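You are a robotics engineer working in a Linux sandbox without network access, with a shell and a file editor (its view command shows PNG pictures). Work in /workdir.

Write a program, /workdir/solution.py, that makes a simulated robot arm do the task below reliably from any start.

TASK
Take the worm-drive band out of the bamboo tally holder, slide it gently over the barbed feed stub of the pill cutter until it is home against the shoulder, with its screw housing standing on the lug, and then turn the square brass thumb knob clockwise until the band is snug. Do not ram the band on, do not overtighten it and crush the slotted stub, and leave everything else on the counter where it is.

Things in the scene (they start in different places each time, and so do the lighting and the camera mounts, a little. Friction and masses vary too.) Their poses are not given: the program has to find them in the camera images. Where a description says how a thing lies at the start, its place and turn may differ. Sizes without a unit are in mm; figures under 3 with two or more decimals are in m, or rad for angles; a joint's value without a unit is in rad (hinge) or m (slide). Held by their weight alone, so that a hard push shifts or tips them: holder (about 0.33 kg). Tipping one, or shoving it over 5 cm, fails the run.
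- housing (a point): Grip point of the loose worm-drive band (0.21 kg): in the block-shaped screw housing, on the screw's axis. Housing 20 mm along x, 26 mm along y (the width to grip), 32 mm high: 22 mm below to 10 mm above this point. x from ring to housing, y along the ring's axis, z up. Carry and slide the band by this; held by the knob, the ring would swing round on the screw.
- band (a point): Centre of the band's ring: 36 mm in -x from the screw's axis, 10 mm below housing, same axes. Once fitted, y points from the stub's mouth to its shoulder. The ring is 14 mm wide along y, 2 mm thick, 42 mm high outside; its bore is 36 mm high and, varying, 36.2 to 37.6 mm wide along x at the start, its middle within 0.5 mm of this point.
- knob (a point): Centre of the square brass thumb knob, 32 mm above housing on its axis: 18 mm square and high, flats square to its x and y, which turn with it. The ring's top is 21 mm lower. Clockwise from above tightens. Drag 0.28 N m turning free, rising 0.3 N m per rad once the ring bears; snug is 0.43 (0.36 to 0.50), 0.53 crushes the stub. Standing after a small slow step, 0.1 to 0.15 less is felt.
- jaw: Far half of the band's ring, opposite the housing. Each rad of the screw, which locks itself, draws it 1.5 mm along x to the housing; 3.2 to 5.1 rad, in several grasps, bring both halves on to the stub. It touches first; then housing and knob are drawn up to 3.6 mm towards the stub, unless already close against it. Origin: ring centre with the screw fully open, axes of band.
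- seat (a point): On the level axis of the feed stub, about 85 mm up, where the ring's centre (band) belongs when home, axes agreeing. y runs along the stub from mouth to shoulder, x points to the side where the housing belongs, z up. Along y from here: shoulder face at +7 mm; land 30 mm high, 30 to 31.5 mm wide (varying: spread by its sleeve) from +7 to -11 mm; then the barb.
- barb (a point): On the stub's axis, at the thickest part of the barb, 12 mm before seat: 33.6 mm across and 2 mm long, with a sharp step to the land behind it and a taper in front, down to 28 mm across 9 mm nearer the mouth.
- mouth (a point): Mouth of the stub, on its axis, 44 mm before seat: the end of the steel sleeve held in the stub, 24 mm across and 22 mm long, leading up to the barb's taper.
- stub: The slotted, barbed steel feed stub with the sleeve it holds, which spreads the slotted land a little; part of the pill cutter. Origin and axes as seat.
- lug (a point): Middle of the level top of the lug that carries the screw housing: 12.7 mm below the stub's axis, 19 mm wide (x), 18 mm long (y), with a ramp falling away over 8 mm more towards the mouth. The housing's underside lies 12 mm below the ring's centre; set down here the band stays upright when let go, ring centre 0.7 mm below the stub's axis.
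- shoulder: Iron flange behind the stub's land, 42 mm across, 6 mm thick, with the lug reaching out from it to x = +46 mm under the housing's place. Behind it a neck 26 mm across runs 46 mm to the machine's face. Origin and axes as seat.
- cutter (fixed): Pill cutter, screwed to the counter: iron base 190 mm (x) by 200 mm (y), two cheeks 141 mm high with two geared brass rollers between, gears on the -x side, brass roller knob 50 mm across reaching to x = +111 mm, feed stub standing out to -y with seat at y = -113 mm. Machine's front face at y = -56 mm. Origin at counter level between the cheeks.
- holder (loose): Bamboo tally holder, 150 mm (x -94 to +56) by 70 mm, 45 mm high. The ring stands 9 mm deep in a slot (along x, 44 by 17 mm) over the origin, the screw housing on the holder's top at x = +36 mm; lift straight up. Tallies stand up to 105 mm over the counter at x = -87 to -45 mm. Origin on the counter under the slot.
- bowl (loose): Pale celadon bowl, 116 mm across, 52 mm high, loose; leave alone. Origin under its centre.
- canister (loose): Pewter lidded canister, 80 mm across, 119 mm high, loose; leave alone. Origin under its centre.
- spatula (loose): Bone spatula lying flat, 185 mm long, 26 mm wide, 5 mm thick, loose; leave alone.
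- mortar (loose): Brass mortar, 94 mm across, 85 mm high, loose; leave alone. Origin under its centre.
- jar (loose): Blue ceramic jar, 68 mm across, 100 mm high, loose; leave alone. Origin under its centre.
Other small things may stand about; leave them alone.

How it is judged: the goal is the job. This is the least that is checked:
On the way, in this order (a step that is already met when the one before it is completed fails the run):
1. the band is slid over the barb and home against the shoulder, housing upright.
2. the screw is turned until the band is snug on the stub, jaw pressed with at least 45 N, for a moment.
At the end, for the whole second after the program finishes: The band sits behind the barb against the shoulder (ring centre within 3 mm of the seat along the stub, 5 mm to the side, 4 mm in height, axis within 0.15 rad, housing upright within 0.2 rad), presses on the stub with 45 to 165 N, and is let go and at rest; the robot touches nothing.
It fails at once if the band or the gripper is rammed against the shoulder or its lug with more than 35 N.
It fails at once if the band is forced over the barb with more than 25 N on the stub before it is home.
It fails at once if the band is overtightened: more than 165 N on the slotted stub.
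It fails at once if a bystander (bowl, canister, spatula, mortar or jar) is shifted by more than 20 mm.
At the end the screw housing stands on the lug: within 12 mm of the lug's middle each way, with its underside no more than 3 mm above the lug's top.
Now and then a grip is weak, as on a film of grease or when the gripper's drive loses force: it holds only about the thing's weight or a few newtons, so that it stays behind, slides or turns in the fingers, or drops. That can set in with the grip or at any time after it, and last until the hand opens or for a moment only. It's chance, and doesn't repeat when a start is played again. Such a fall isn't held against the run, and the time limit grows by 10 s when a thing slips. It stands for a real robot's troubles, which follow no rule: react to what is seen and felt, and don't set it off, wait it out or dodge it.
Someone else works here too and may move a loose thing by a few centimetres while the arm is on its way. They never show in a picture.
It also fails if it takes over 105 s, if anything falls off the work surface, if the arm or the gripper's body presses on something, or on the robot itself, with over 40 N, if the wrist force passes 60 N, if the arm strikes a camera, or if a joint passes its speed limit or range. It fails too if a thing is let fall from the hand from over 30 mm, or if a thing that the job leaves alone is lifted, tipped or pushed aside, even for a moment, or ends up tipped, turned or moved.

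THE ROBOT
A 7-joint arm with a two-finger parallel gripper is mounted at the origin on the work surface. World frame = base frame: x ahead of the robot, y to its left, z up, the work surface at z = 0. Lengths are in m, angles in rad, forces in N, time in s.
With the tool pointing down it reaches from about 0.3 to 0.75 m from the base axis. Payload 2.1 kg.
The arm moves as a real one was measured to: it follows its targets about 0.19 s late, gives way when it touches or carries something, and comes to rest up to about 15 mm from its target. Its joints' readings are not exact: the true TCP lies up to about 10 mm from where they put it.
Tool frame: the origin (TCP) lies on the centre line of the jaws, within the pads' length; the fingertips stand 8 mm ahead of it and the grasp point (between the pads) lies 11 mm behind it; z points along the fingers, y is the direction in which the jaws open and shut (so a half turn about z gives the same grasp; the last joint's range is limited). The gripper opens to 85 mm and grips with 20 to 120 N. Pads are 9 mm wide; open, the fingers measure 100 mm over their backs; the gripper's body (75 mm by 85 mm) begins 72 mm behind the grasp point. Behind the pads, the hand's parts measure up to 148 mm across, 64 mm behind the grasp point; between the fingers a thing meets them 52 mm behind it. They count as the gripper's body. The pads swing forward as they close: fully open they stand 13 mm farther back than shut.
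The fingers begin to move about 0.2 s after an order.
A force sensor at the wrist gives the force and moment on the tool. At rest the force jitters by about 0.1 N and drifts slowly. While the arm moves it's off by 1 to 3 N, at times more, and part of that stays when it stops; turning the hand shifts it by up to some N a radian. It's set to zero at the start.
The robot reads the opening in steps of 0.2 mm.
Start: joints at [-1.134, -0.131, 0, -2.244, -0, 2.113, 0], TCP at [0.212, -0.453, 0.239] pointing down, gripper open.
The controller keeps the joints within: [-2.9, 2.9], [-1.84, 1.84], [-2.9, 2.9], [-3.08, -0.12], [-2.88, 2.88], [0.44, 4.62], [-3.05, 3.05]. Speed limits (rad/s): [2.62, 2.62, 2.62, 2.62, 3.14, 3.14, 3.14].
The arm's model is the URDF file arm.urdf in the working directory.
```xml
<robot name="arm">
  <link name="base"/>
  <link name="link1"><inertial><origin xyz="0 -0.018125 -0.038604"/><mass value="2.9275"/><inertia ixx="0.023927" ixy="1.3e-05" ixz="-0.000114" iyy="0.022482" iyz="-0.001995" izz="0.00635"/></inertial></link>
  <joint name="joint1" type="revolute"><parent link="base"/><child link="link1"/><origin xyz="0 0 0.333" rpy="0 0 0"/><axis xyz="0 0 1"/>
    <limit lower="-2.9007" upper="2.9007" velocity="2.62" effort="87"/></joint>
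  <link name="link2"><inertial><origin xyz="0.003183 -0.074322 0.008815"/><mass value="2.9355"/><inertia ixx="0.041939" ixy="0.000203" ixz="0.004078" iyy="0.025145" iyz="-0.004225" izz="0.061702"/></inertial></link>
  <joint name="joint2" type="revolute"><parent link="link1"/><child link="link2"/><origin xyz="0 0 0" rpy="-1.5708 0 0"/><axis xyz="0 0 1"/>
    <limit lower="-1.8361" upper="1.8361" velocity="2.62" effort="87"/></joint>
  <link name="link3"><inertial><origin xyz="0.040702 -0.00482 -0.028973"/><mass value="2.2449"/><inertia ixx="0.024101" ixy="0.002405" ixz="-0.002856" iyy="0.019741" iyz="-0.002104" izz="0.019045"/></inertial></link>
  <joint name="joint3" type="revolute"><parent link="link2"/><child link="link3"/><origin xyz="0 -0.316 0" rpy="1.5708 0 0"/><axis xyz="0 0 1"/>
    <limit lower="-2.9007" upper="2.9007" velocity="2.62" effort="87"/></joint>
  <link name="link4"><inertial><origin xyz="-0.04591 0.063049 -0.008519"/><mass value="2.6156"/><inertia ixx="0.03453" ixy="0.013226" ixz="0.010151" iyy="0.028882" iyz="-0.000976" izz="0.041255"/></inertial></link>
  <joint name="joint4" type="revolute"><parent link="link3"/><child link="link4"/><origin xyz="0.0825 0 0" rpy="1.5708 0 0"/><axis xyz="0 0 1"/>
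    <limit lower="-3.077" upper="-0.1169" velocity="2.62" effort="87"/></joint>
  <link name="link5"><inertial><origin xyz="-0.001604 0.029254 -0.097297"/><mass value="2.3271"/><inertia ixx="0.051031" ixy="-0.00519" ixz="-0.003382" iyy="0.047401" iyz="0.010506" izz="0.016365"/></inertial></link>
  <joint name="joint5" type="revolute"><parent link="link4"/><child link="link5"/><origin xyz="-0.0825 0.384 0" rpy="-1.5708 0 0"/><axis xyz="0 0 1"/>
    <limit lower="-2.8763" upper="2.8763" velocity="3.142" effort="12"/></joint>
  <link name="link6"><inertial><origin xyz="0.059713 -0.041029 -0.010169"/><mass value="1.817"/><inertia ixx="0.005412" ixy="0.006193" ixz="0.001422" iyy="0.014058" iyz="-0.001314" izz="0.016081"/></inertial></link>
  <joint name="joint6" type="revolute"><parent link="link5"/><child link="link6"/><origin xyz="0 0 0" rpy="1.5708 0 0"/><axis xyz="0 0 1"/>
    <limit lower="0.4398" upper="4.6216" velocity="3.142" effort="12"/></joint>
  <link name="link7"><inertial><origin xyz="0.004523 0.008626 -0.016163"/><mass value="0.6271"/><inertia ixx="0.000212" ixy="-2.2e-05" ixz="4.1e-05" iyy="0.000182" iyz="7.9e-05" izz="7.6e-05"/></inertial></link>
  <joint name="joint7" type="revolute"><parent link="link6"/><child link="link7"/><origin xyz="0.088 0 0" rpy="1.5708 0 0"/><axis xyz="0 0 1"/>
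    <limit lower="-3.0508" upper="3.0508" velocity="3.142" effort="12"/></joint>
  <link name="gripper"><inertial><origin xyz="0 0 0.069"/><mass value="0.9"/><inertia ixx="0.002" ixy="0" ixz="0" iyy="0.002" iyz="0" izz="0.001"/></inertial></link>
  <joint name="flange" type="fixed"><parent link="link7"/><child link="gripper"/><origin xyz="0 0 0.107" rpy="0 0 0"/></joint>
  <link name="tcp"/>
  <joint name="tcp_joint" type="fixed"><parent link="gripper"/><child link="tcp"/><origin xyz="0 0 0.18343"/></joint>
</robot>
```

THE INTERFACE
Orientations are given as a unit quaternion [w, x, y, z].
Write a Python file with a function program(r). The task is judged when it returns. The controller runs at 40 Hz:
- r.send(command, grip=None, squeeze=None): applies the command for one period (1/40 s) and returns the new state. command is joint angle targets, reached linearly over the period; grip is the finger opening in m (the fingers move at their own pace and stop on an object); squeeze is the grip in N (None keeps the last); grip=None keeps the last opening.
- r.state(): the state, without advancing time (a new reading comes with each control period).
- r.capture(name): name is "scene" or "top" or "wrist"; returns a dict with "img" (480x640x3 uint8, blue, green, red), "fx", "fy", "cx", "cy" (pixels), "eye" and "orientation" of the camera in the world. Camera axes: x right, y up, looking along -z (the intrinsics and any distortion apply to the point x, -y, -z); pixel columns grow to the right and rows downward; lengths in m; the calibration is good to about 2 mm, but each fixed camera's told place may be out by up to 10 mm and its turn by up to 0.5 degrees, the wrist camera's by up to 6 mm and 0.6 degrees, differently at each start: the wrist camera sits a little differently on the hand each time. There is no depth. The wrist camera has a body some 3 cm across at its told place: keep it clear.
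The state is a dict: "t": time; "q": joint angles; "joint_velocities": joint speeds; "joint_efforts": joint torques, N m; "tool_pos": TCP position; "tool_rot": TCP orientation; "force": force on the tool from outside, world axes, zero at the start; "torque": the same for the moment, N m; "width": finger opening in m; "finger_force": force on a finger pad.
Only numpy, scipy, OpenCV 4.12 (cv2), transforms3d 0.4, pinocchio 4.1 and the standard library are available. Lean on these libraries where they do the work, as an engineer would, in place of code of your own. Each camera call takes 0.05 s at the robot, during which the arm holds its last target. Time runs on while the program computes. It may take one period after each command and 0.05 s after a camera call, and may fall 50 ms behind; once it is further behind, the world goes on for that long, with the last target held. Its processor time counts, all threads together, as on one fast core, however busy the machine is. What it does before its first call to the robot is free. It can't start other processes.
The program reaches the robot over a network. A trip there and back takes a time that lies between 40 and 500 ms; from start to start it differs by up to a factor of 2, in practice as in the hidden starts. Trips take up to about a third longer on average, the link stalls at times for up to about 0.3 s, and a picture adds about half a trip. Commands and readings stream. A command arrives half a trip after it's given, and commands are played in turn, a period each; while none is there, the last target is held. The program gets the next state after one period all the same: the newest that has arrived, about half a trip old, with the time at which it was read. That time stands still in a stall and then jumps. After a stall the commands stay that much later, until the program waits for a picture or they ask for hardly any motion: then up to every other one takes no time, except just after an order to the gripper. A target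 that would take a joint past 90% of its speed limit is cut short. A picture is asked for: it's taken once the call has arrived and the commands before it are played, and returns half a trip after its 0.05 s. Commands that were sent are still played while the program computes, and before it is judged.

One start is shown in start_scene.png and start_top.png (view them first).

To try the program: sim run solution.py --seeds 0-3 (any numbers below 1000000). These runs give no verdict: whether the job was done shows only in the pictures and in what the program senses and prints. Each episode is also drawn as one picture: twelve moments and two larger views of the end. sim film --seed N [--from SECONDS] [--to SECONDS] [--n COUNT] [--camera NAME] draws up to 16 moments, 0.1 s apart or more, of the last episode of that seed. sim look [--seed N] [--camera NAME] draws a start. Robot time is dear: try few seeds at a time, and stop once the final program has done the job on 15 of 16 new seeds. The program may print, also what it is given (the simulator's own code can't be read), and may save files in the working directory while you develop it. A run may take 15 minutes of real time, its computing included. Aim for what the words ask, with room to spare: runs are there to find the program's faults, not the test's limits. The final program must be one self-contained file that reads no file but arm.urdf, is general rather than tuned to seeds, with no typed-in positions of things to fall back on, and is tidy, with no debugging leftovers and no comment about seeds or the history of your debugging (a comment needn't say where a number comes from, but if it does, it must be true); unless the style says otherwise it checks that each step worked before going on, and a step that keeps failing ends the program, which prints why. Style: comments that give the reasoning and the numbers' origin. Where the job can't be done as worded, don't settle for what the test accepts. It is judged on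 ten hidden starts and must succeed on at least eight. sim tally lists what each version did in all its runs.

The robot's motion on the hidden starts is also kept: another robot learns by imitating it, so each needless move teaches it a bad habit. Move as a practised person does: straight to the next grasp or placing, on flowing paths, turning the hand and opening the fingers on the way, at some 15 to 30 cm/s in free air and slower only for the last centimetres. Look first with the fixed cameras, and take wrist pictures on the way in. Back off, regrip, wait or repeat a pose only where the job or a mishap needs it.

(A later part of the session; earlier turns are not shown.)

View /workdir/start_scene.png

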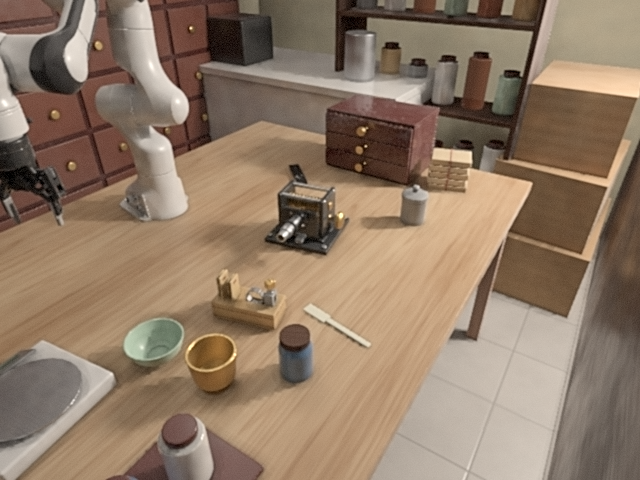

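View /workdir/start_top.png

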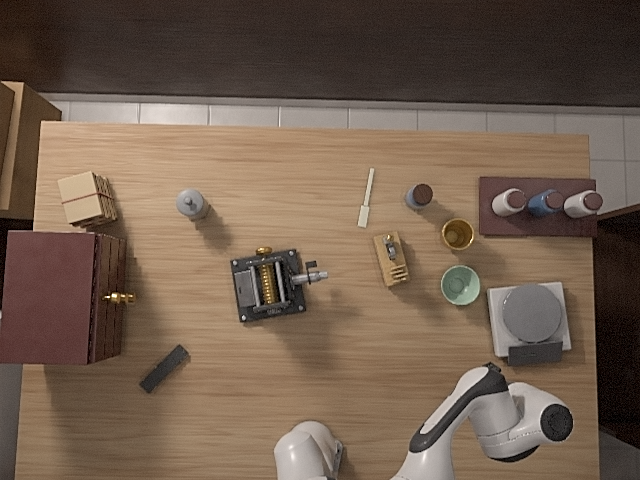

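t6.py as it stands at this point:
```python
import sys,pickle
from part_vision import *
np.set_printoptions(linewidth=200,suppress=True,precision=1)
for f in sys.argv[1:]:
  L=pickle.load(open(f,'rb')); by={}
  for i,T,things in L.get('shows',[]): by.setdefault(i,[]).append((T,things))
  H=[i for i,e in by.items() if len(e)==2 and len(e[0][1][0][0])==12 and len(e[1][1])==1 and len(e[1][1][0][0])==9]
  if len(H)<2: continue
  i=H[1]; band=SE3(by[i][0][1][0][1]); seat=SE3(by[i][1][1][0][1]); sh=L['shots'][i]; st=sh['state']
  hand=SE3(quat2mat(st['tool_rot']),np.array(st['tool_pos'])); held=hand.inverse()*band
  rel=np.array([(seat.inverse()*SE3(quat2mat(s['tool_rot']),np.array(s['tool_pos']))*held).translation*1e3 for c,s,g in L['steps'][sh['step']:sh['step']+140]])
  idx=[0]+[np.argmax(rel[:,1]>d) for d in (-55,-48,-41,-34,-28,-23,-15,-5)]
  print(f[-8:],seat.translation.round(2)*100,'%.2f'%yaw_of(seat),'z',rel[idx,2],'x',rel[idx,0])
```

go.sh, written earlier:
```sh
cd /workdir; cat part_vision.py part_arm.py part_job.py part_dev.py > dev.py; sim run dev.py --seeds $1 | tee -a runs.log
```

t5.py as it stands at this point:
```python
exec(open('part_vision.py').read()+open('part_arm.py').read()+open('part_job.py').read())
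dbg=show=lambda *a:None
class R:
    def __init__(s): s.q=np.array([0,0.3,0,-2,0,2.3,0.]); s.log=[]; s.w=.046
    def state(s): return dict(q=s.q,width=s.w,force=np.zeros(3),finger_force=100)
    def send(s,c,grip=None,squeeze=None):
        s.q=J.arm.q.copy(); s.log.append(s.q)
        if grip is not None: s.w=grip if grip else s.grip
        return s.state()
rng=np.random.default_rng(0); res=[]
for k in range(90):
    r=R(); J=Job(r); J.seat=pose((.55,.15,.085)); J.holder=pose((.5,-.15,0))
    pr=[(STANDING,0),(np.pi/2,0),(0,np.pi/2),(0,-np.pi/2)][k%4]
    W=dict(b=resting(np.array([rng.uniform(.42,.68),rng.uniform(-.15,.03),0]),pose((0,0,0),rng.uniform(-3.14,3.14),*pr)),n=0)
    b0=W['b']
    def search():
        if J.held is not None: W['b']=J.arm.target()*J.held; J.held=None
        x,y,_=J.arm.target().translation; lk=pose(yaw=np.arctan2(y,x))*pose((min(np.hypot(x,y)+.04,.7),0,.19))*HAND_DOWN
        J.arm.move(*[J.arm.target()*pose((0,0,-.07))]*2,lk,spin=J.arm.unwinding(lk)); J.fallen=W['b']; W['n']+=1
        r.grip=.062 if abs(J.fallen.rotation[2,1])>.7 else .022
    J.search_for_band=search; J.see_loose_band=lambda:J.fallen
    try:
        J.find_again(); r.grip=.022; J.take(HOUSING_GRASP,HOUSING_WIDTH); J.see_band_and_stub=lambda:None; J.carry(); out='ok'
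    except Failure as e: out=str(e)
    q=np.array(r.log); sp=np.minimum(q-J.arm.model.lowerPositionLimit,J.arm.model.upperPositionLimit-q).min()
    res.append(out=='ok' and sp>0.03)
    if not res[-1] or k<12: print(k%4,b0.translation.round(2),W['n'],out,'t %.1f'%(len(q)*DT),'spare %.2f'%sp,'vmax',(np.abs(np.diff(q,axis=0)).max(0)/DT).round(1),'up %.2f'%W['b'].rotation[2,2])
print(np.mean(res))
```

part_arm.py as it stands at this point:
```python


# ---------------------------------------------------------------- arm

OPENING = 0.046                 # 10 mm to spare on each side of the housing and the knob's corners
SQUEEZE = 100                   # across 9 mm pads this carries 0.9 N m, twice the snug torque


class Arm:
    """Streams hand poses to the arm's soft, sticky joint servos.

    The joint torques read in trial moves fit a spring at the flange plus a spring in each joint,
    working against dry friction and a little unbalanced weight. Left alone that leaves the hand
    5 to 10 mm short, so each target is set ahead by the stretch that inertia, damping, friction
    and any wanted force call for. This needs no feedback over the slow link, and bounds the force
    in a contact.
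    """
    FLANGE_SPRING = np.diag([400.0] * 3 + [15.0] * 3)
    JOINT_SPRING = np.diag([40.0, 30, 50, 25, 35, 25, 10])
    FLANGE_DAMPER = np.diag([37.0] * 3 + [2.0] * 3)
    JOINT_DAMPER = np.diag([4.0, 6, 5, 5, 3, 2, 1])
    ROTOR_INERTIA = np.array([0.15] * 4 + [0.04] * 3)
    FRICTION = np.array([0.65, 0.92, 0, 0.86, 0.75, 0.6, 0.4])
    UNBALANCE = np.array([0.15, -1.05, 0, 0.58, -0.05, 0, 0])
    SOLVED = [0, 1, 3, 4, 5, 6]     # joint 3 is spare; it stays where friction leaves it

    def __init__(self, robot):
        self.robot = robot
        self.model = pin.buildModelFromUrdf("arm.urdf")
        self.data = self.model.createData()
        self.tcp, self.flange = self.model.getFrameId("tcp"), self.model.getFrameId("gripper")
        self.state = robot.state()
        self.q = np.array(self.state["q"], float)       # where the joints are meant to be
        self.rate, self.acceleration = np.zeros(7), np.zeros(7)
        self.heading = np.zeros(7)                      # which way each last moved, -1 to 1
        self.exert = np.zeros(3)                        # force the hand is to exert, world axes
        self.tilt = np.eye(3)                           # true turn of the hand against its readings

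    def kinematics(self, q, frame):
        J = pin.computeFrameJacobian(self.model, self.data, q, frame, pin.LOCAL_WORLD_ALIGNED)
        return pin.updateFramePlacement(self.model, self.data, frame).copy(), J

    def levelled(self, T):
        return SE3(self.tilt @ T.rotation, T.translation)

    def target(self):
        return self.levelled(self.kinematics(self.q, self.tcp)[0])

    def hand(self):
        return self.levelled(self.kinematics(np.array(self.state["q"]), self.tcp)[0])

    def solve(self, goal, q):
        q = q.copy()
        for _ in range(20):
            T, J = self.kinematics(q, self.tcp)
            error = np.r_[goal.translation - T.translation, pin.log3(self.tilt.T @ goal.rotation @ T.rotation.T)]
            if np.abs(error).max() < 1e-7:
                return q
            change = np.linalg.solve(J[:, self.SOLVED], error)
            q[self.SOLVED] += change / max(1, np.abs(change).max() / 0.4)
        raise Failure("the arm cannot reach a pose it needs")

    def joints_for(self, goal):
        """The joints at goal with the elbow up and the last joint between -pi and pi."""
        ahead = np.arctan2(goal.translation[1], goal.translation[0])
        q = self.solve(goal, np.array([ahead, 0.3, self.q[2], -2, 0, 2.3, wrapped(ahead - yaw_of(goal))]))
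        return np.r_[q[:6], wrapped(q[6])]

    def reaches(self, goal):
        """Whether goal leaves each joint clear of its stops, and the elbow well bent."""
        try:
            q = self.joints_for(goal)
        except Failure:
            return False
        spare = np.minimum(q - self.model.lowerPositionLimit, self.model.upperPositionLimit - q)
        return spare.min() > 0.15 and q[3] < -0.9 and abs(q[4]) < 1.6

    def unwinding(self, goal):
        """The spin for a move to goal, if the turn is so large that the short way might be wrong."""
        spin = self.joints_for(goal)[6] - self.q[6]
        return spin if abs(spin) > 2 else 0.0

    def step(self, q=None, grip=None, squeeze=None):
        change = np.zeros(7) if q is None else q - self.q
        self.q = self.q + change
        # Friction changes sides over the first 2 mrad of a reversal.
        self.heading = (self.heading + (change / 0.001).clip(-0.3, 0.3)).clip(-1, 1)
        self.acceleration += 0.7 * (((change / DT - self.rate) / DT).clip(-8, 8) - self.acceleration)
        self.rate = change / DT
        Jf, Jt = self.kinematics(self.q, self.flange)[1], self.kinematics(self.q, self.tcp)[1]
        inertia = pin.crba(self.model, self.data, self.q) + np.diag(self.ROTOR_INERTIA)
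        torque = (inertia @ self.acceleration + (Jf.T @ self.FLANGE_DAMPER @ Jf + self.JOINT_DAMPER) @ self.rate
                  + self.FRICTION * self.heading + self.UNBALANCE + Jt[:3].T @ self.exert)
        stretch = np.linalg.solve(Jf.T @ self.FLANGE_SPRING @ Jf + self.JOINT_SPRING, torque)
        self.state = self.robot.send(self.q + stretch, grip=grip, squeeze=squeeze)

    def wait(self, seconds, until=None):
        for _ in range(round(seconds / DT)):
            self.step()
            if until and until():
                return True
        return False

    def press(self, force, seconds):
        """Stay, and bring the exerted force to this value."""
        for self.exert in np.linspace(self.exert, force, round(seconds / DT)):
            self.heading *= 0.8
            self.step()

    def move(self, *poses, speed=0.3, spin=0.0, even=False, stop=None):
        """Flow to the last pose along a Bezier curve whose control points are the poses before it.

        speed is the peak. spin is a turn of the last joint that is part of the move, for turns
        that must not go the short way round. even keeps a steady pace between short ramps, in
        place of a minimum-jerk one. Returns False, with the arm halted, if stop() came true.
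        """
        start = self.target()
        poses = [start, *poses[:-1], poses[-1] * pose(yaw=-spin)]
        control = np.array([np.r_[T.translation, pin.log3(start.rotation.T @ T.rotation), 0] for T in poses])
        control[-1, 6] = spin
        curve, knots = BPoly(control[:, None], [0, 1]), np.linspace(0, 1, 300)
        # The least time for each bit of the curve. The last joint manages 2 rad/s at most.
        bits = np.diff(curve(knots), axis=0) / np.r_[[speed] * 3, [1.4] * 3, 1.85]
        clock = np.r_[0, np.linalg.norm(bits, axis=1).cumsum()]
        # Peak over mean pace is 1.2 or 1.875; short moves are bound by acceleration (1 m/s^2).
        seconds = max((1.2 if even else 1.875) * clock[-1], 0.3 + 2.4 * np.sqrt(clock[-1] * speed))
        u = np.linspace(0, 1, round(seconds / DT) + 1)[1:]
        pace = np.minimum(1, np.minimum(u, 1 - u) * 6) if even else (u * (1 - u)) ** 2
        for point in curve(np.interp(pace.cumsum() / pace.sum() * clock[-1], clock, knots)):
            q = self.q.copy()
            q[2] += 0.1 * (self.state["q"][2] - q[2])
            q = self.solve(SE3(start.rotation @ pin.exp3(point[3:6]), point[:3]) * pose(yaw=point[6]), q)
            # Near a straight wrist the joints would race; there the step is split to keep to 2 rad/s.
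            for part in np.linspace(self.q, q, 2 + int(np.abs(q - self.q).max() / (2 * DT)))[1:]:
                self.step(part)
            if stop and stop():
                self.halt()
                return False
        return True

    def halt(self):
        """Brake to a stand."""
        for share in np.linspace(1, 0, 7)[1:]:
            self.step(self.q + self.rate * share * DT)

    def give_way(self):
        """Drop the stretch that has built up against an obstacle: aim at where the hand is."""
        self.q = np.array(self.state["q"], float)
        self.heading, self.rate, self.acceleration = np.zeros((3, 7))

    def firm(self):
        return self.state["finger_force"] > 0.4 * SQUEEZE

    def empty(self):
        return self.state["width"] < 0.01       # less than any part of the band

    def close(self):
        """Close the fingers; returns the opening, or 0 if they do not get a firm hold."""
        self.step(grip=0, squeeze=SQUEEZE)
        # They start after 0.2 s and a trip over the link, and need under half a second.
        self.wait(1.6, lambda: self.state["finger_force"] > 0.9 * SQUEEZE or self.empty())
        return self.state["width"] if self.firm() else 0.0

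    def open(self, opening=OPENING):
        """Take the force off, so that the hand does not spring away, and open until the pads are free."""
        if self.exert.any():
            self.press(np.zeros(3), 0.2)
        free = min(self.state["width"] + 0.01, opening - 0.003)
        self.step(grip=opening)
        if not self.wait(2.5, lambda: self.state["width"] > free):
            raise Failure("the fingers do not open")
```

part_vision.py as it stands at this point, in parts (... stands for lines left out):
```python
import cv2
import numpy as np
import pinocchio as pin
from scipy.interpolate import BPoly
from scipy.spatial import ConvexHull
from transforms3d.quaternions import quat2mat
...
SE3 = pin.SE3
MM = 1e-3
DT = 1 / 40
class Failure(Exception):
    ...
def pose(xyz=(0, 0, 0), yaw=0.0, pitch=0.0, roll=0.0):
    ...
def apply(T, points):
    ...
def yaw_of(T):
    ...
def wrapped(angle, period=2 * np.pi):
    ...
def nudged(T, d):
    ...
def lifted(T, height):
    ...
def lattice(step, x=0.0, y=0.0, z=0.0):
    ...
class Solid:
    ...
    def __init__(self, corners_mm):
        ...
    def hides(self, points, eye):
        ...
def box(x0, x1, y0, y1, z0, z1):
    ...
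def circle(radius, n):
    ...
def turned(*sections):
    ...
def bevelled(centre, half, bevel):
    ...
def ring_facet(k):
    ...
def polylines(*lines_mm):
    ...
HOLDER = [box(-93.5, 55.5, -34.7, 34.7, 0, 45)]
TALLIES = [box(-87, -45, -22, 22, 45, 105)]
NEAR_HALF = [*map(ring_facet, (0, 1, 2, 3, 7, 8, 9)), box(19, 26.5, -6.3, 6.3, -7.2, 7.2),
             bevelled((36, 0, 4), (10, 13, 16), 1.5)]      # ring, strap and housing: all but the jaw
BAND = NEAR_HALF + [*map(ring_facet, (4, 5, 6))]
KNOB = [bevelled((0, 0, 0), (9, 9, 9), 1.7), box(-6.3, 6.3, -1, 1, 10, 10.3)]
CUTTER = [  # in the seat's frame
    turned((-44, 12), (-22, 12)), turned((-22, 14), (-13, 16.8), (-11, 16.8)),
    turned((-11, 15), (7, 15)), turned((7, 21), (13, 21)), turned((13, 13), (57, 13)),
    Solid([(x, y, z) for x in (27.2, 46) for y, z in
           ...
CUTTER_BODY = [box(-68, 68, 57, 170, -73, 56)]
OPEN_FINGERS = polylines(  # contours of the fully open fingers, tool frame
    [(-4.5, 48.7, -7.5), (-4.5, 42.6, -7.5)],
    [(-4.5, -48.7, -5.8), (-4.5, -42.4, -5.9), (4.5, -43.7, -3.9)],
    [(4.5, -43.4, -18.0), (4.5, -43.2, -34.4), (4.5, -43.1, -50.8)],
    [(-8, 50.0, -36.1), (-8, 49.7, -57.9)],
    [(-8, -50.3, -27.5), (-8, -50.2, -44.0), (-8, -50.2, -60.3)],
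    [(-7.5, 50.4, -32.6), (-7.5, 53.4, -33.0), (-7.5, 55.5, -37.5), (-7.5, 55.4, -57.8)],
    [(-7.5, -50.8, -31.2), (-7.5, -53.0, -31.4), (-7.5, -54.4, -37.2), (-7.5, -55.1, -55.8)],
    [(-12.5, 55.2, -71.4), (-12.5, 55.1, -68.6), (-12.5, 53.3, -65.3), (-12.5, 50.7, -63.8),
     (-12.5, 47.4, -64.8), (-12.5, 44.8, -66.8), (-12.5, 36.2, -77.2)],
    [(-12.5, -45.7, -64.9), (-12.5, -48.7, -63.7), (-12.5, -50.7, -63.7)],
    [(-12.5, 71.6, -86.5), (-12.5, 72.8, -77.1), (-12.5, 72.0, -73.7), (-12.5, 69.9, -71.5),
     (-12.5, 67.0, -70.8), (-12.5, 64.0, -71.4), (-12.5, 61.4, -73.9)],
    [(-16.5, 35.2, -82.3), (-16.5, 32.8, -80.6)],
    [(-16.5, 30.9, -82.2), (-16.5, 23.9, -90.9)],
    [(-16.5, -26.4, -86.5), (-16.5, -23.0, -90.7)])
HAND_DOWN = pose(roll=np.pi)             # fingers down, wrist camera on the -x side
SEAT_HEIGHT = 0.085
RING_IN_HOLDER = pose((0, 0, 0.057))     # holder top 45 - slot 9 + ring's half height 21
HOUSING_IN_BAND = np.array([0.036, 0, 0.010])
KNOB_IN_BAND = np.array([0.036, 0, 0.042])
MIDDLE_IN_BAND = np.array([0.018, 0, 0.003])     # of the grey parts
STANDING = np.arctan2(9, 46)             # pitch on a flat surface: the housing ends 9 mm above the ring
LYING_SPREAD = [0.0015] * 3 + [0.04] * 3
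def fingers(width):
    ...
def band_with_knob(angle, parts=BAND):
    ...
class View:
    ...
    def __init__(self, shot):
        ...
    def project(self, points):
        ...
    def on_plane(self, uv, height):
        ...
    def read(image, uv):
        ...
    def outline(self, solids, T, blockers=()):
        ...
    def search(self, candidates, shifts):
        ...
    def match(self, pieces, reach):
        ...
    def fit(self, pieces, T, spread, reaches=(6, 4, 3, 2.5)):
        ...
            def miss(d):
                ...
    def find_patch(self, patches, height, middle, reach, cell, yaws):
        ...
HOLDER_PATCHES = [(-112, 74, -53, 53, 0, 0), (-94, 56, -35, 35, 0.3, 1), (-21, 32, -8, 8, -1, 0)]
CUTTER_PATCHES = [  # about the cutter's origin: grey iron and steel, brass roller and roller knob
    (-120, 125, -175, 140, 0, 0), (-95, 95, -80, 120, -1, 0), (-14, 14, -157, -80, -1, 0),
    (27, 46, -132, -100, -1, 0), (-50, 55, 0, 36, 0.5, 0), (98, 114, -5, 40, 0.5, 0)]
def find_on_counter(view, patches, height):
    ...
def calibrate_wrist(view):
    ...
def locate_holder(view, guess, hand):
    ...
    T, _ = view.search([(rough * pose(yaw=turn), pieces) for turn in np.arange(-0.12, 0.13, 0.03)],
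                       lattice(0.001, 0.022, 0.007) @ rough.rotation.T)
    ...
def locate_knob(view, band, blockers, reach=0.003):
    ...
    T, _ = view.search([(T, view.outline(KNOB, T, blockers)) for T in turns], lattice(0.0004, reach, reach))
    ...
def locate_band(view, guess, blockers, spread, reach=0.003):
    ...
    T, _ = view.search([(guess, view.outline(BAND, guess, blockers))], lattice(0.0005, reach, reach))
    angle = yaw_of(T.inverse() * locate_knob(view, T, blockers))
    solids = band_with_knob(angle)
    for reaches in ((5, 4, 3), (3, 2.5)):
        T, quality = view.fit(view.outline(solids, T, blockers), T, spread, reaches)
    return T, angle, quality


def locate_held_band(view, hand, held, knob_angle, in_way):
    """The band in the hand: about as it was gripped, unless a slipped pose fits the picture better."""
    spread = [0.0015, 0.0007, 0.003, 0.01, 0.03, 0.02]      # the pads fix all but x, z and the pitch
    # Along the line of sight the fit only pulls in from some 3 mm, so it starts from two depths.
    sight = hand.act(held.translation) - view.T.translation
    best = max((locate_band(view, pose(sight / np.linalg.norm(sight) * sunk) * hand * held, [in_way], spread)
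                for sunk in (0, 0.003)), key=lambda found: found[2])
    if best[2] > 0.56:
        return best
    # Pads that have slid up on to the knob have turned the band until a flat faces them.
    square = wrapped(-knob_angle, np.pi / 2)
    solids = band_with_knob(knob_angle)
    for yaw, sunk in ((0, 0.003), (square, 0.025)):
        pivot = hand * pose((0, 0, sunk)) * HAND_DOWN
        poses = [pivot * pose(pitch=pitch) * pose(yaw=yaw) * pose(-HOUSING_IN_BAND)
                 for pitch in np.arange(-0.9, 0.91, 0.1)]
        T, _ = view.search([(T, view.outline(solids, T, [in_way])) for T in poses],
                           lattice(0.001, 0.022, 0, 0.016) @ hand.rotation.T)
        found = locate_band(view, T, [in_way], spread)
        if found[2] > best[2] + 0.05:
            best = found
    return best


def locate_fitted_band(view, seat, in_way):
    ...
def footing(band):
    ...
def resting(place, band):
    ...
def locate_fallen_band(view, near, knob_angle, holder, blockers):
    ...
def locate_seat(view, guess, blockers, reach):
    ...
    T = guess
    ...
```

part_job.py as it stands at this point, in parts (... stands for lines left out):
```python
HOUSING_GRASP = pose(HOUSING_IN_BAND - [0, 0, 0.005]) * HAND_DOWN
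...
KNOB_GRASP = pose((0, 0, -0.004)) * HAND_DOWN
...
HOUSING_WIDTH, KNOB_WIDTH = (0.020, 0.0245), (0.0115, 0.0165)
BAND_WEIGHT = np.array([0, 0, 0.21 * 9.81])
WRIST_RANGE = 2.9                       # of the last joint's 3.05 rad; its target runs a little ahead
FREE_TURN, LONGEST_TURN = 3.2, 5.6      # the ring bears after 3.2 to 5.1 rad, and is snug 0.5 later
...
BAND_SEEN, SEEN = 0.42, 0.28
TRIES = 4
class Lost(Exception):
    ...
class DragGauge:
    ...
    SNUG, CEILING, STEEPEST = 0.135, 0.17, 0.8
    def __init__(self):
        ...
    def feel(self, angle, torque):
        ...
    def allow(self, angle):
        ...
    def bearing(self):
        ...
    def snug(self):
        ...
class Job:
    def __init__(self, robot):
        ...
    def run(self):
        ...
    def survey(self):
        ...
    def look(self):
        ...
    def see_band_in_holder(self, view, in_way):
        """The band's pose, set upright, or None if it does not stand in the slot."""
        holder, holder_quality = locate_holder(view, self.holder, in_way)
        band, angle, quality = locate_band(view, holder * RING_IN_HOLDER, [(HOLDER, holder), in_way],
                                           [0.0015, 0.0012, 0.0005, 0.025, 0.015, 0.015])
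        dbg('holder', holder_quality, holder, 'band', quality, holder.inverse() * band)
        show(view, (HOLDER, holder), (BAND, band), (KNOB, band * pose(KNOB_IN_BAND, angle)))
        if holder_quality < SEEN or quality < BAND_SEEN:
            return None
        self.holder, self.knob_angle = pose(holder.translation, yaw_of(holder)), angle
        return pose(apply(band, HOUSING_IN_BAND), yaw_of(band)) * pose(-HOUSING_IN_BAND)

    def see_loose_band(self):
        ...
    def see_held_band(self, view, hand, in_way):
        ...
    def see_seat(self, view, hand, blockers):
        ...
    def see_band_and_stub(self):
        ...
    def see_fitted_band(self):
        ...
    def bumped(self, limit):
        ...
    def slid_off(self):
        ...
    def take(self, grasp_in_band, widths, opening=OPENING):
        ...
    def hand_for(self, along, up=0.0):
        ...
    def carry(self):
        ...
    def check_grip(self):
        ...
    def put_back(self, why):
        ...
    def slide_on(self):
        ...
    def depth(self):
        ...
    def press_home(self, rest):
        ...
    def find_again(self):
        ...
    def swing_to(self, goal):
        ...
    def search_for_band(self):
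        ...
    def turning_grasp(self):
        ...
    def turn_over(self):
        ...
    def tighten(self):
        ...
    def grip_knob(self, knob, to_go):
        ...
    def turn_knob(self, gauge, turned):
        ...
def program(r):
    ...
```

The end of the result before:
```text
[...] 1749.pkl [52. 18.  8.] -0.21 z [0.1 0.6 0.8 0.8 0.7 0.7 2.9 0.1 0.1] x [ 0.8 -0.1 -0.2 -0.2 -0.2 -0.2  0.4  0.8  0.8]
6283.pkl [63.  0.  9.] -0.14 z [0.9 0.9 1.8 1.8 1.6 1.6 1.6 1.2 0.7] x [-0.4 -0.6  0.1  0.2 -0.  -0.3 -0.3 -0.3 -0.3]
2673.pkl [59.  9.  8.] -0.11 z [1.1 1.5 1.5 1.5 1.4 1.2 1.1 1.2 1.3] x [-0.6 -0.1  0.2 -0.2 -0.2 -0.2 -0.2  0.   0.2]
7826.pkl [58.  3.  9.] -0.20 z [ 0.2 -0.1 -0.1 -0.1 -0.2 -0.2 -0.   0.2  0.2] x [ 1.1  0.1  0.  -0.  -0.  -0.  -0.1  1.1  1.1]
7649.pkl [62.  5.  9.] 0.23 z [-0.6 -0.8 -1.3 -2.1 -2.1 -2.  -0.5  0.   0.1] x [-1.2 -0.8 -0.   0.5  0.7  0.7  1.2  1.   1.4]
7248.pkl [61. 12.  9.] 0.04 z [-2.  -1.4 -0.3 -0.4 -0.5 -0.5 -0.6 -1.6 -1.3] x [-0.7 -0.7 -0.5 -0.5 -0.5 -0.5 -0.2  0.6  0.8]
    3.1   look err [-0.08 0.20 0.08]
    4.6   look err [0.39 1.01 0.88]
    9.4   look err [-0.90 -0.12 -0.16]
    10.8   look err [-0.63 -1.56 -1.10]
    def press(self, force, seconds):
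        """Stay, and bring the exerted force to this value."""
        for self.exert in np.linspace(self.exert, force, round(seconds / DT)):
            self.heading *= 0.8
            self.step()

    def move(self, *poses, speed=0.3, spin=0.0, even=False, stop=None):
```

```bash
cd /workdir && cat > t7.py <<'EOF'
import sys,pickle
from part_vision import *
np.set_printoptions(linewidth=220,suppress=True,precision=2)
m=pin.buildModelFromUrdf('arm.urdf'); d=m.createData(); tcp=m.getFrameId('tcp'); fl=m.getFrameId('gripper')
for f in sys.argv[1:]:
  L=pickle.load(open(f,'rb')); by={}
  for i,T,things in L.get('shows',[]): by.setdefault(i,[]).append((T,things))
  H=[i for i,e in by.items() if len(e)==2 and len(e[0][1][0][0])==12 and len(e[1][1])==1 and len(e[1][1][0][0])==9]
  if len(H)<2: continue
  i=H[1]; seat=SE3(by[i][1][1][0][1]); n=L['shots'][i]['step']
  S=L['steps'][n+45:n+62]; q=np.mean([s['q'] for c,s,g in S],0); v=(S[-1][1]['q']-S[0][1]['q'])/(S[-1][1]['t']-S[0][1]['t'])
  g=pin.computeGeneralizedGravity(m,d,q).copy(); J=pin.computeFrameJacobian(m,d,q,tcp,pin.LOCAL_WORLD_ALIGNED)
  e=np.mean([s['joint_efforts'] for c,s,g_ in S],0)-g-J[2]*2.06
  vc=(S[-1][0]-S[0][0])/(16*DT)
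  print(f[-8:-4],'%.2f %5.2f'%(seat.translation[0],yaw_of(seat)),'vcmd',(vc*1e3).round().astype(int),'v',(v*1e3).round().astype(int),'res',e,'g2 %.0f g4 %.0f'%(g[1],g[3]))
EOF
python3 t7.py $(ls -t d/run_*.pkl | head -20)
```

```text
4281 0.62  0.18 vcmd [ 45  -9   0 -17   1   8  44] v [ 45 -10   0 -17   1   7  43] res [ 0.94 -2.68  0.28 -0.23  0.92  0.57  0.4 ] g2 -46 g4 22
1392 0.55 -0.16 vcmd [ 48  25   0  37   1 -12  48] v [ 48  22   0  33   2 -11  46] res [ 0.94 -0.18  0.23  1.49  0.91 -0.6   0.4 ] g2 -38 g4 21
0657 0.52 -0.23 vcmd [54  9  0 11 -3 -2 55] v [53  6  0  9  1 -3 52] res [ 0.86  0.11  0.17  1.23  0.9  -0.65  0.4 ] g2 -35 g4 20
2062 0.58 -0.17 vcmd [48 16  0 24 -2 -7 49] v [48 15  0 22  1 -7 46] res [ 0.91  0.08  0.23  1.3   0.91 -0.65  0.4 ] g2 -40 g4 21
2122 0.64 -0.06 vcmd [ 42  23   1  38 -10 -14  46] v [ 40  20   0  33   0 -12  39] res [ 0.87  0.05  0.23  1.38  0.93 -0.65  0.4 ] g2 -47 g4 22
2983 0.52 -0.21 vcmd [ 46  34   1  50 -33 -15  63] v [ 47  31   0  45   0 -14  47] res [ 0.94 -0.07  0.21  1.41  0.62 -0.6   0.4 ] g2 -36 g4 20
2812 0.67  0.14 vcmd [ 40 -26   0 -46   1  21  39] v [ 39 -28   0 -50   1  21  38] res [ 0.81 -2.95  0.21 -0.09  0.92  0.57  0.4 ] g2 -51 g4 23
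8117 0.57  0.14 vcmd [ 49  -5   0 -10   1   5  48] v [29  0  0 -4  1  0 28] res [ 0.87 -2.45  0.16 -0.25  0.9   0.16  0.4 ] g2 -41 g4 21
3667 0.64 -0.06 vcmd [ 42  24   1  38 -10 -14  46] v [ 37  18   0  30   1 -11  37] res [ 1.2   0.07  0.47  1.4   0.93 -0.64  0.4 ] g2 -47 g4 22
1749 0.52 -0.21 vcmd [ 47  35   0  51  -1 -16  48] v [ 47  32   0  48   0 -15  47] res [ 0.95 -0.07  0.23  1.41  0.92 -0.6   0.4 ] g2 -37 g4 20
6283 0.63 -0.14 vcmd [45  9  0 13  0 -3 45] v [48  5  0  8  2  0 45] res [ 0.89  0.23  0.24  1.23  0.92 -0.43  0.4 ] g2 -45 g4 22
2673 0.59 -0.11 vcmd [ 47  18   0  26 -10  -8  51] v [47 16  0 24  0 -8 46] res [ 0.95  0.06  0.26  1.33  0.9  -0.63  0.4 ] g2 -42 g4 21
7826 0.58 -0.20 vcmd [48 16  0 25  0 -9 48] v [ 48  15   0  24   1 -10  47] res [ 0.91 -0.07  0.23  1.39  0.91 -0.63  0.4 ] g2 -41 g4 21
7649 0.62  0.23 vcmd [ 45 -14   0 -24   0   9  45] v [ 44 -15   0 -24   0   9  44] res [ 0.96 -2.6   0.25 -0.27 -0.84  0.56  0.4 ] g2 -46 g4 22
7248 0.61  0.04 vcmd [ 45  10   1  16 -14  -6  52] v [45  8  0 12  0 -4 44] res [ 1.06 -0.14  0.35  1.5   0.89 -0.62  0.4 ] g2 -44 g4 22
```

```bash
cd /workdir && cat > t8.py <<'EOF'
import sys,pickle
from part_vision import *
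np.set_printoptions(linewidth=220,suppress=True,precision=2)
m=pin.buildModelFromUrdf('arm.urdf'); d=m.createData(); tcp=m.getFrameId('tcp')
R=[]
for f in sys.argv[1:]:
  L=pickle.load(open(f,'rb')); S=list({s['t']:s for c,s,g in L['steps']}.values())
  for a,s,b in zip(S,S[2:],S[4:]):
    if b['t']-a['t']>0.13 or np.linalg.norm(s['force'])>4.5 or .011<s['width']<.019: continue
    acc=(b['joint_velocities']-a['joint_velocities'])/(b['t']-a['t']); q=np.array(s['q']); v=np.array(s['joint_velocities'])
    g=pin.computeGeneralizedGravity(m,d,q).copy(); J=pin.computeFrameJacobian(m,d,q,tcp,pin.LOCAL_WORLD_ALIGNED)
    e=s['joint_efforts']-pin.rnea(m,d,q,v,acc)-J[2]*2.06*(s['finger_force']>50)
    R.append(np.r_[e,v,g,np.abs(acc).max()])
R=np.array(R)
for j in (0,1,3,4,5):
  for lo,hi in ((.008,.05),(.05,.2),(.2,1)):
    out=[]
    for g0,g1 in (((0,28),(28,34),(34,40),(40,46),(46,60)) if j==1 else ((0,99),)):
      for sg in (1,-1):
        k=(R[:,7+j]*sg>lo)&(R[:,7+j]*sg<hi)&(abs(R[:,14+j])>=g0)&(abs(R[:,14+j])<g1)&(R[:,-1]<1.5)
        out.append('%5.2f(%d)'%(np.median(R[k,j]) if k.any() else np.nan,k.sum()))
      out.append('|')
    print(j+1,lo,*out)
EOF
python3 t8.py $(ls -t d/run_*.pkl | head -20)
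```

```text
1 0.008  0.93(2054) -0.60(540) |
1 0.05  0.84(847) -0.63(372) |
1 0.2  0.90(1571) -0.88(66) |
2 0.008  0.02(71) -1.95(181) |  0.01(166) -2.10(110) | -0.04(597) -2.37(214) | -0.04(580) -2.59(311) |  0.06(213) -2.64(158) |
2 0.05  0.04(211) -1.92(328) | -0.05(381) -2.13(127) |  0.04(876) -2.39(428) |  0.09(509) -2.69(303) |  0.08(123) -3.07(67) |
2 0.2  0.01(188) -1.86(13) | -0.04(363) -2.28(57) | -0.03(366) -2.64(144) | -0.07(148) -2.90(101) | -0.20(26) -3.55(14) |
4 0.008  1.40(1501) -0.32(1780) |
4 0.05  1.50(1355) -0.29(1420) |
4 0.2  1.49(831) -0.29(277) |
5 0.008  0.91(500) -0.89(705) |
5 0.05  0.95(207) -0.87(189) |
5 0.2  0.93(248) -0.85(197) |
6 0.008  0.57(1660) -0.63(1129) |
6 0.05  0.56(2122) -0.62(864) |
6 0.2  0.54(893) -0.61(658) |
```

```bash
cd /workdir && python3 - <<'EOF'
s=open('part_arm.py').read()
s=s.replace('''    FRICTION = np.array([0.65, 0.92, 0, 0.86, 0.75, 0.6, 0.4])
    UNBALANCE = np.array([0.15, -1.05, 0, 0.58, -0.05, 0, 0])
''','''    FRICTION = np.array([0.75, 0.5, 0, 0.86, 0.85, 0.6, 0.4])
    UNBALANCE = np.array([0.15, -0.52, 0, 0.58, 0, 0, 0])
    LIFTING_LOSS = 0.038            # share of its load that the shoulder joint needs in addition to lift it
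''')
s=s.replace('''        stretch = np.linalg''','''        load = pin.computeGeneralizedGravity(self.model, self.data, self.q)[1]
        torque[1] += self.LIFTING_LOSS * load * (1 - self.heading[1]) / 2
        stretch = np.linalg''')
open('part_arm.py','w').write(s)
s=open('part_vision.py').read()
s=s.replace('''def locate_held_band(''','''def along_sight(view, T, drop):
    """T moved along the camera's line of sight until it is lower by drop: the same place in the picture."""
    sight = T.translation - view.T.translation
    return pose(sight * drop / -sight[2]) * T


def locate_band_in_holder(view, holder, in_way):
    """A shadow beside the holder can put it 5 mm too deep, so the band is also tried at counter level."""
    return max((locate_band(view, along_sight(view, holder * RING_IN_HOLDER, drop), [(HOLDER, holder), in_way],
                            [0.0015, 0.0012, 0.001, 0.025, 0.015, 0.015]) for drop in (0, holder.translation[2])),
               key=lambda found: found[2])


def locate_held_band(''')
s=s.replace('''    sight = hand.act(held.translation) - view.T.translation
    best = max((locate_band(view, pose(sight / np.linalg.norm(sight) * sunk) * hand * held, [in_way], spread)
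                for sunk in (0, 0.003)), key=lambda found: found[2])
''','''    best = max((locate_band(view, along_sight(view, hand * held, sunk), [in_way], spread) for sunk in (0, 0.003)),
               key=lambda found: found[2])
''')
open('part_vision.py','w').write(s)
s=open('part_job.py').read()
s=s.replace('''locate_band(view, holder * RING_IN_HOLDER, [(HOLDER, holder), in_way],
                                           [0.0015, 0.0012, 0.0005, 0.025, 0.015, 0.015])''','locate_band_in_holder(view, holder, in_way)')
open('part_job.py','w').write(s)
EOF
cat > t9.py <<'EOF'
import sys,pickle,time
from part_vision import *
np.set_printoptions(linewidth=200,suppress=True,precision=1)
for f in sys.argv[1:]:
  L=pickle.load(open(f,'rb'))
  for i,T,things in L.get('shows',[])[:2]:
    if len(things)==3:
      v=View(L['shots'][i]); v.T=SE3(T); h=SE3(things[0][1]); st=L['shots'][i]['state']
      w=(fingers(st['width']),SE3(quat2mat(st['tool_rot']),np.array(st['tool_pos'])))
      out=[]
      for sz in (0.001,0.003):
       for drop in (0,h.translation[2],h.translation[2]-.003):
        b,a,q=locate_band(v,along_sight(v,h*RING_IN_HOLDER,drop),[(HOLDER,h),w],[0.0015,0.0012,sz,0.025,0.015,0.015]); out.append('%5.1f %.2f'%(b.translation[2]*1e3-57,q))
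       out.append('|')
      print(f[-8:-4],i,'holder z %5.1f'%(h.translation[2]*1e3),*out,sep='  ')
EOF
python3 t9.py $(ls -t d/run_*.pkl | head -18)
```

```text
4281  2  holder z   2.0    2.2 0.71    1.1 0.68    2.8 0.72  |    2.5 0.71    2.3 0.71    2.5 0.71  |
4281  3  holder z  -3.7   -0.4 0.56    1.2 0.52    2.2 0.50  |    1.6 0.53    1.6 0.52    1.8 0.47  |
1392  2  holder z   2.9    1.9 0.74   -0.0 0.77    1.9 0.75  |    0.3 0.75   -0.2 0.77    0.3 0.75  |
1392  3  holder z   1.4    0.3 0.70   -0.2 0.68    0.8 0.72  |   -0.3 0.68   -0.3 0.68   -0.1 0.68  |
0657  2  holder z   2.6    2.0 0.56   -0.4 0.54    2.3 0.60  |   -0.3 0.52   -1.0 0.56   -0.5 0.53  |
0657  3  holder z   1.6   -0.2 0.56   -1.1 0.60    0.9 0.60  |   -1.7 0.61   -1.8 0.62   -1.4 0.61  |
7607  2  holder z   2.9    1.7 0.74   -0.0 0.76    1.9 0.74  |    0.3 0.74   -0.1 0.75    0.3 0.74  |
7607  3  holder z   1.3    0.3 0.70   -0.1 0.69    0.9 0.70  |   -0.1 0.69   -0.2 0.69   -0.1 0.70  |
4393  2  holder z   2.9    2.0 0.73    0.1 0.76    2.1 0.73  |    0.8 0.74    0.1 0.74    0.8 0.74  |
4393  3  holder z   1.4    0.3 0.70   -0.1 0.67    0.7 0.69  |   -0.2 0.67   -0.2 0.66   -0.1 0.66  |
9810  2  holder z   2.5    2.0 0.59   -0.4 0.53    2.4 0.51  |    0.5 0.53   -0.8 0.55    0.7 0.53  |
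9810  3  holder z   1.5   -0.8 0.59   -1.3 0.62    0.8 0.57  |   -1.9 0.61   -2.0 0.62   -1.9 0.61  |
2062  2  holder z   2.2    2.2 0.61    0.4 0.63    2.7 0.60  |    1.9 0.62    1.3 0.64    2.1 0.62  |
2062  3  holder z   1.1    1.0 0.64    0.7 0.65    1.6 0.63  |    1.0 0.62    0.9 0.64    1.1 0.64  |
2122  2  holder z   1.7    1.5 0.68    0.1 0.66    2.4 0.68  |    0.7 0.68    0.2 0.67    1.2 0.70  |
2122  3  holder z   1.1   -0.1 0.62   -0.6 0.61    1.5 0.61  |   -0.8 0.63   -0.7 0.62   -0.8 0.62  |
2983  2  holder z   2.7    2.3 0.64   -0.2 0.64    2.7 0.61  |    1.5 0.62   -0.3 0.65    1.8 0.63  |
2983  3  holder z   1.8    0.6 0.56   -0.1 0.58    1.2 0.56  |   -0.1 0.60   -0.1 0.59   -0.0 0.59  |
2812  2  holder z   2.8    2.5 0.73    0.5 0.75    2.6 0.73  |    1.7 0.74    1.2 0.75    1.7 0.74  |
2812  3  holder z   1.4    1.3 0.60    0.5 0.61    1.8 0.58  |    1.2 0.60    0.8 0.61    1.2 0.61  |
8117  2  holder z   1.9    2.2 0.70    0.9 0.70    3.0 0.70  |    2.6 0.70    2.3 0.71    2.8 0.71  |
8117  3  holder z   1.3    2.0 0.60    1.4 0.58    2.5 0.61  |    2.3 0.59    2.2 0.61    2.3 0.59  |
3667  2  holder z   1.7    1.5 0.70    0.1 0.65    2.4 0.70  |    0.8 0.66    0.2 0.66    1.2 0.70  |
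3667  3  holder z   1.2   -0.1 0.60   -0.6 0.60    1.6 0.59  |   -0.8 0.60   -0.8 0.60   -0.8 0.60  |
1749  2  holder z   2.6    2.3 0.63   -0.2 0.64    2.8 0.62  |    1.6 0.64   -0.4 0.64    1.8 0.64  |
1749  3  holder z   1.8    0.8 0.58   -0.0 0.59    1.5 0.59  |   -0.0 0.58   -0.1 0.59   -0.1 0.58  |
6283  2  holder z   2.8    2.7 0.72    0.5 0.72    2.8 0.72  |    2.4 0.72    1.4 0.70    2.5 0.73  |
6283  3  holder z   1.5    1.1 0.61    0.4 0.58    1.7 0.60  |    0.7 0.60    0.6 0.59    0.8 0.60  |
2673  2  holder z   3.7    2.7 0.66   -0.4 0.71    2.0 0.67  |   -0.2 0.69   -1.2 0.71   -0.3 0.69  |
2673  3  holder z   2.4    0.2 0.65   -1.1 0.66    1.4 0.59  |   -1.6 0.69   -1.7 0.70   -1.6 0.69  |
7826  2  holder z   2.1    2.2 0.70    0.6 0.73    2.8 0.71  |    2.1 0.69    1.6 0.72    2.3 0.69  |
7826  3  holder z   1.0    0.9 0.60    0.3 0.64    2.4 0.63  |    0.9 0.61    0.3 0.64    2.2 0.64  |
7649  2  holder z   2.3    2.1 0.70    0.7 0.70    2.5 0.70  |    1.8 0.69    1.5 0.68    1.9 0.67  |
7649  3  holder z   0.0    0.8 0.59    0.8 0.59    1.7 0.60  |    1.1 0.59    1.1 0.59    1.3 0.60  |
7248  2  holder z   2.0    0.9 0.55   -1.1 0.61    1.9 0.55  |   -3.1 0.63   -3.6 0.63   -2.9 0.62  |
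7248  3  holder z   1.6   -1.0 0.61   -1.7 0.63   -0.1 0.58  |   -2.3 0.62   -2.4 0.63   -2.3 0.63  |
```

```bash
cd /workdir && sed -i 's/\[0.0015, 0.0012, 0.001, 0.025, 0.015, 0.015\]/[0.0015, 0.0012, 0.003, 0.025, 0.015, 0.015]/' part_vision.py && sh go.sh 103 | grep -v "look err"; sh go.sh 9 | grep -v "look err"; python3 t6.py $(ls -t d/run_*.pkl | head -2)
```

```text
seed 103: ran (34.34 s, 1.64 s of it while the program computed)
  peaks (forces smoothed over 0.04 s; joint_speed as a share of its limit): {'wrist_N': 13.03, 'joint_speed': 0.61}
  printed:
    0.0 survey 0.4755 0.8243 0.8468 <431.0 -246.0 0.0|0.000 -0.000 0.160> <624.4 81.3 85.0|0.000 -0.000 0.200>
    3.1 holder 0.4428 <427.3 -275.6 2.1|0.000 0.001 0.144> band 0.6893 <-0.6 -0.3 57.2|-0.014 0.011 -0.003>
    4.6 holder 0.5281 <429.0 -273.9 -3.8|-0.002 0.005 0.146> band 0.5659 <-2.5 -0.1 62.3|-0.019 0.008 -0.009>
    7.0 gripped 0.02195 [0.96 0.45 0.64] 100.6
    9.4 held 0.5993 <-35.6 0.1 4.5|3.130 0.014 0.008>
    9.4 seat 0.5391 <624.3 55.3 84.9|-0.006 -0.007 0.178>
    9.4 rel <7.5 -49.7 45.4|-0.005 -0.007 0.013>
    10.8 held 0.5708 <-35.6 0.1 4.5|3.130 0.016 0.010>
    10.8 seat 0.4716 <623.6 56.6 85.2|0.005 0.001 0.180>
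    10.8 rel <-0.8 -62.8 1.9|-0.005 -0.001 -0.005>
    15.6 seat 0.599 <624.5 56.1 85.2|-0.006 -0.006 0.178>
    15.6 fitted 0.8133 <-0.2 -0.7 0.0|-0.021 0.018 0.026> -3.022
    17.7 knob 0.01363 [-0.64 0.35 -3.08] 99.98 -1.586
    26.5 turned 4.484 0.02483 0.3957 2.898
    26.5 seat 0.6074 <622.9 56.2 85.9|0.001 0.001 0.178>
    26.5 fitted 0.7584 <-3.5 -0.6 -1.2|-0.017 0.004 -0.010> 1.93
    28.6 knob 0.01363 [0.73 0.25 -2.81] 100.4 1.312
    31.7 turned 5.284 0.1654 0.5203 2.123
    32.5 seat 0.7387 <623.4 54.5 86.2|-0.001 0.004 0.175>
    32.5 fitted 0.7433 <-4.0 -0.5 -0.8|-0.016 0.002 -0.005> 1.16
    Done: snug after 5.3 rad, 0.17 N m above the free drag, 0.5 mm from the shoulder
    d/run_223881240.pkl
seed 103 drawn, picture: /workdir/pics/film_28_103.png
1 run
seed 9: ran (27.55 s, 1.43 s of it while the program computed)
  peaks (forces smoothed over 0.04 s; joint_speed as a share of its limit): {'wrist_N': 12.66, 'joint_speed': 0.59}
  printed:
    0.0 survey 0.6474 0.8072 0.828 <615.0 -315.0 0.0|0.000 0.000 -0.280> <681.0 -68.6 85.0|0.000 -0.000 0.160>
    3.1 holder 0.7713 <602.5 -328.4 2.8|0.000 -0.002 -0.280> band 0.7295 <-0.0 -0.8 54.4|-0.027 0.004 0.027>
    4.5 holder 0.7839 <603.3 -326.7 1.3|-0.004 0.002 -0.276> band 0.5646 <-1.1 -0.8 56.6|-0.025 0.007 0.027>
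    6.6 gripped 0.0223 [0.67 0.72 0.47] 100
    8.4 held 0.6248 <-35.1 -0.3 5.4|3.125 0.008 0.016>
    8.4 seat 0.4874 <671.0 -80.3 84.2|-0.009 0.002 0.134>
    8.4 rel <14.2 -64.2 44.6|-0.007 -0.010 0.008>
    9.7 held 0.5914 <-35.1 -0.4 5.5|3.123 0.007 0.018>
    9.7 seat 0.4284 <670.9 -78.6 84.9|0.002 0.002 0.138>
    9.7 rel <-1.4 -62.0 1.5|-0.004 0.001 -0.008>
    14.3 seat 0.5548 <671.7 -79.7 85.1|0.000 -0.007 0.137>
    14.3 fitted 0.648 <-1.9 -0.3 -0.6|-0.013 0.011 0.030> 2.604
    17.0 knob 0.01398 [-1.08 0.44 -3.49] 93.11 -2.702
    24.9 turned 4.505 0.1373 0.4881 1.803
    25.7 seat 0.6548 <671.5 -81.0 85.5|-0.000 -0.005 0.135>
    25.7 fitted 0.6766 <-3.9 -0.6 -0.8|-0.013 0.004 -0.008> 1.279
    Done: snug after 4.5 rad, 0.14 N m above the free drag, 0.6 mm from the shoulder
    d/run_223916405.pkl
seed 9 drawn, picture: /workdir/pics/film_29_9.png
1 run
6405.pkl [67. -8.  8.] 0.14 z [1.5 1.4 2.3 2.3 2.1 2.1 2.  1.2 1.1] x [-1.2 -1.  -1.2 -1.3 -1.4 -1.4 -1.1 -0.6 -0.8]
1240.pkl [62.  6.  9.] 0.18 z [1.9 1.6 1.6 2.7 2.6 2.3 2.2 2.3 2.4] x [-0.6  0.4 -0.2 -0.9 -1.1 -1.1 -1.1 -1.  -0.7]
```

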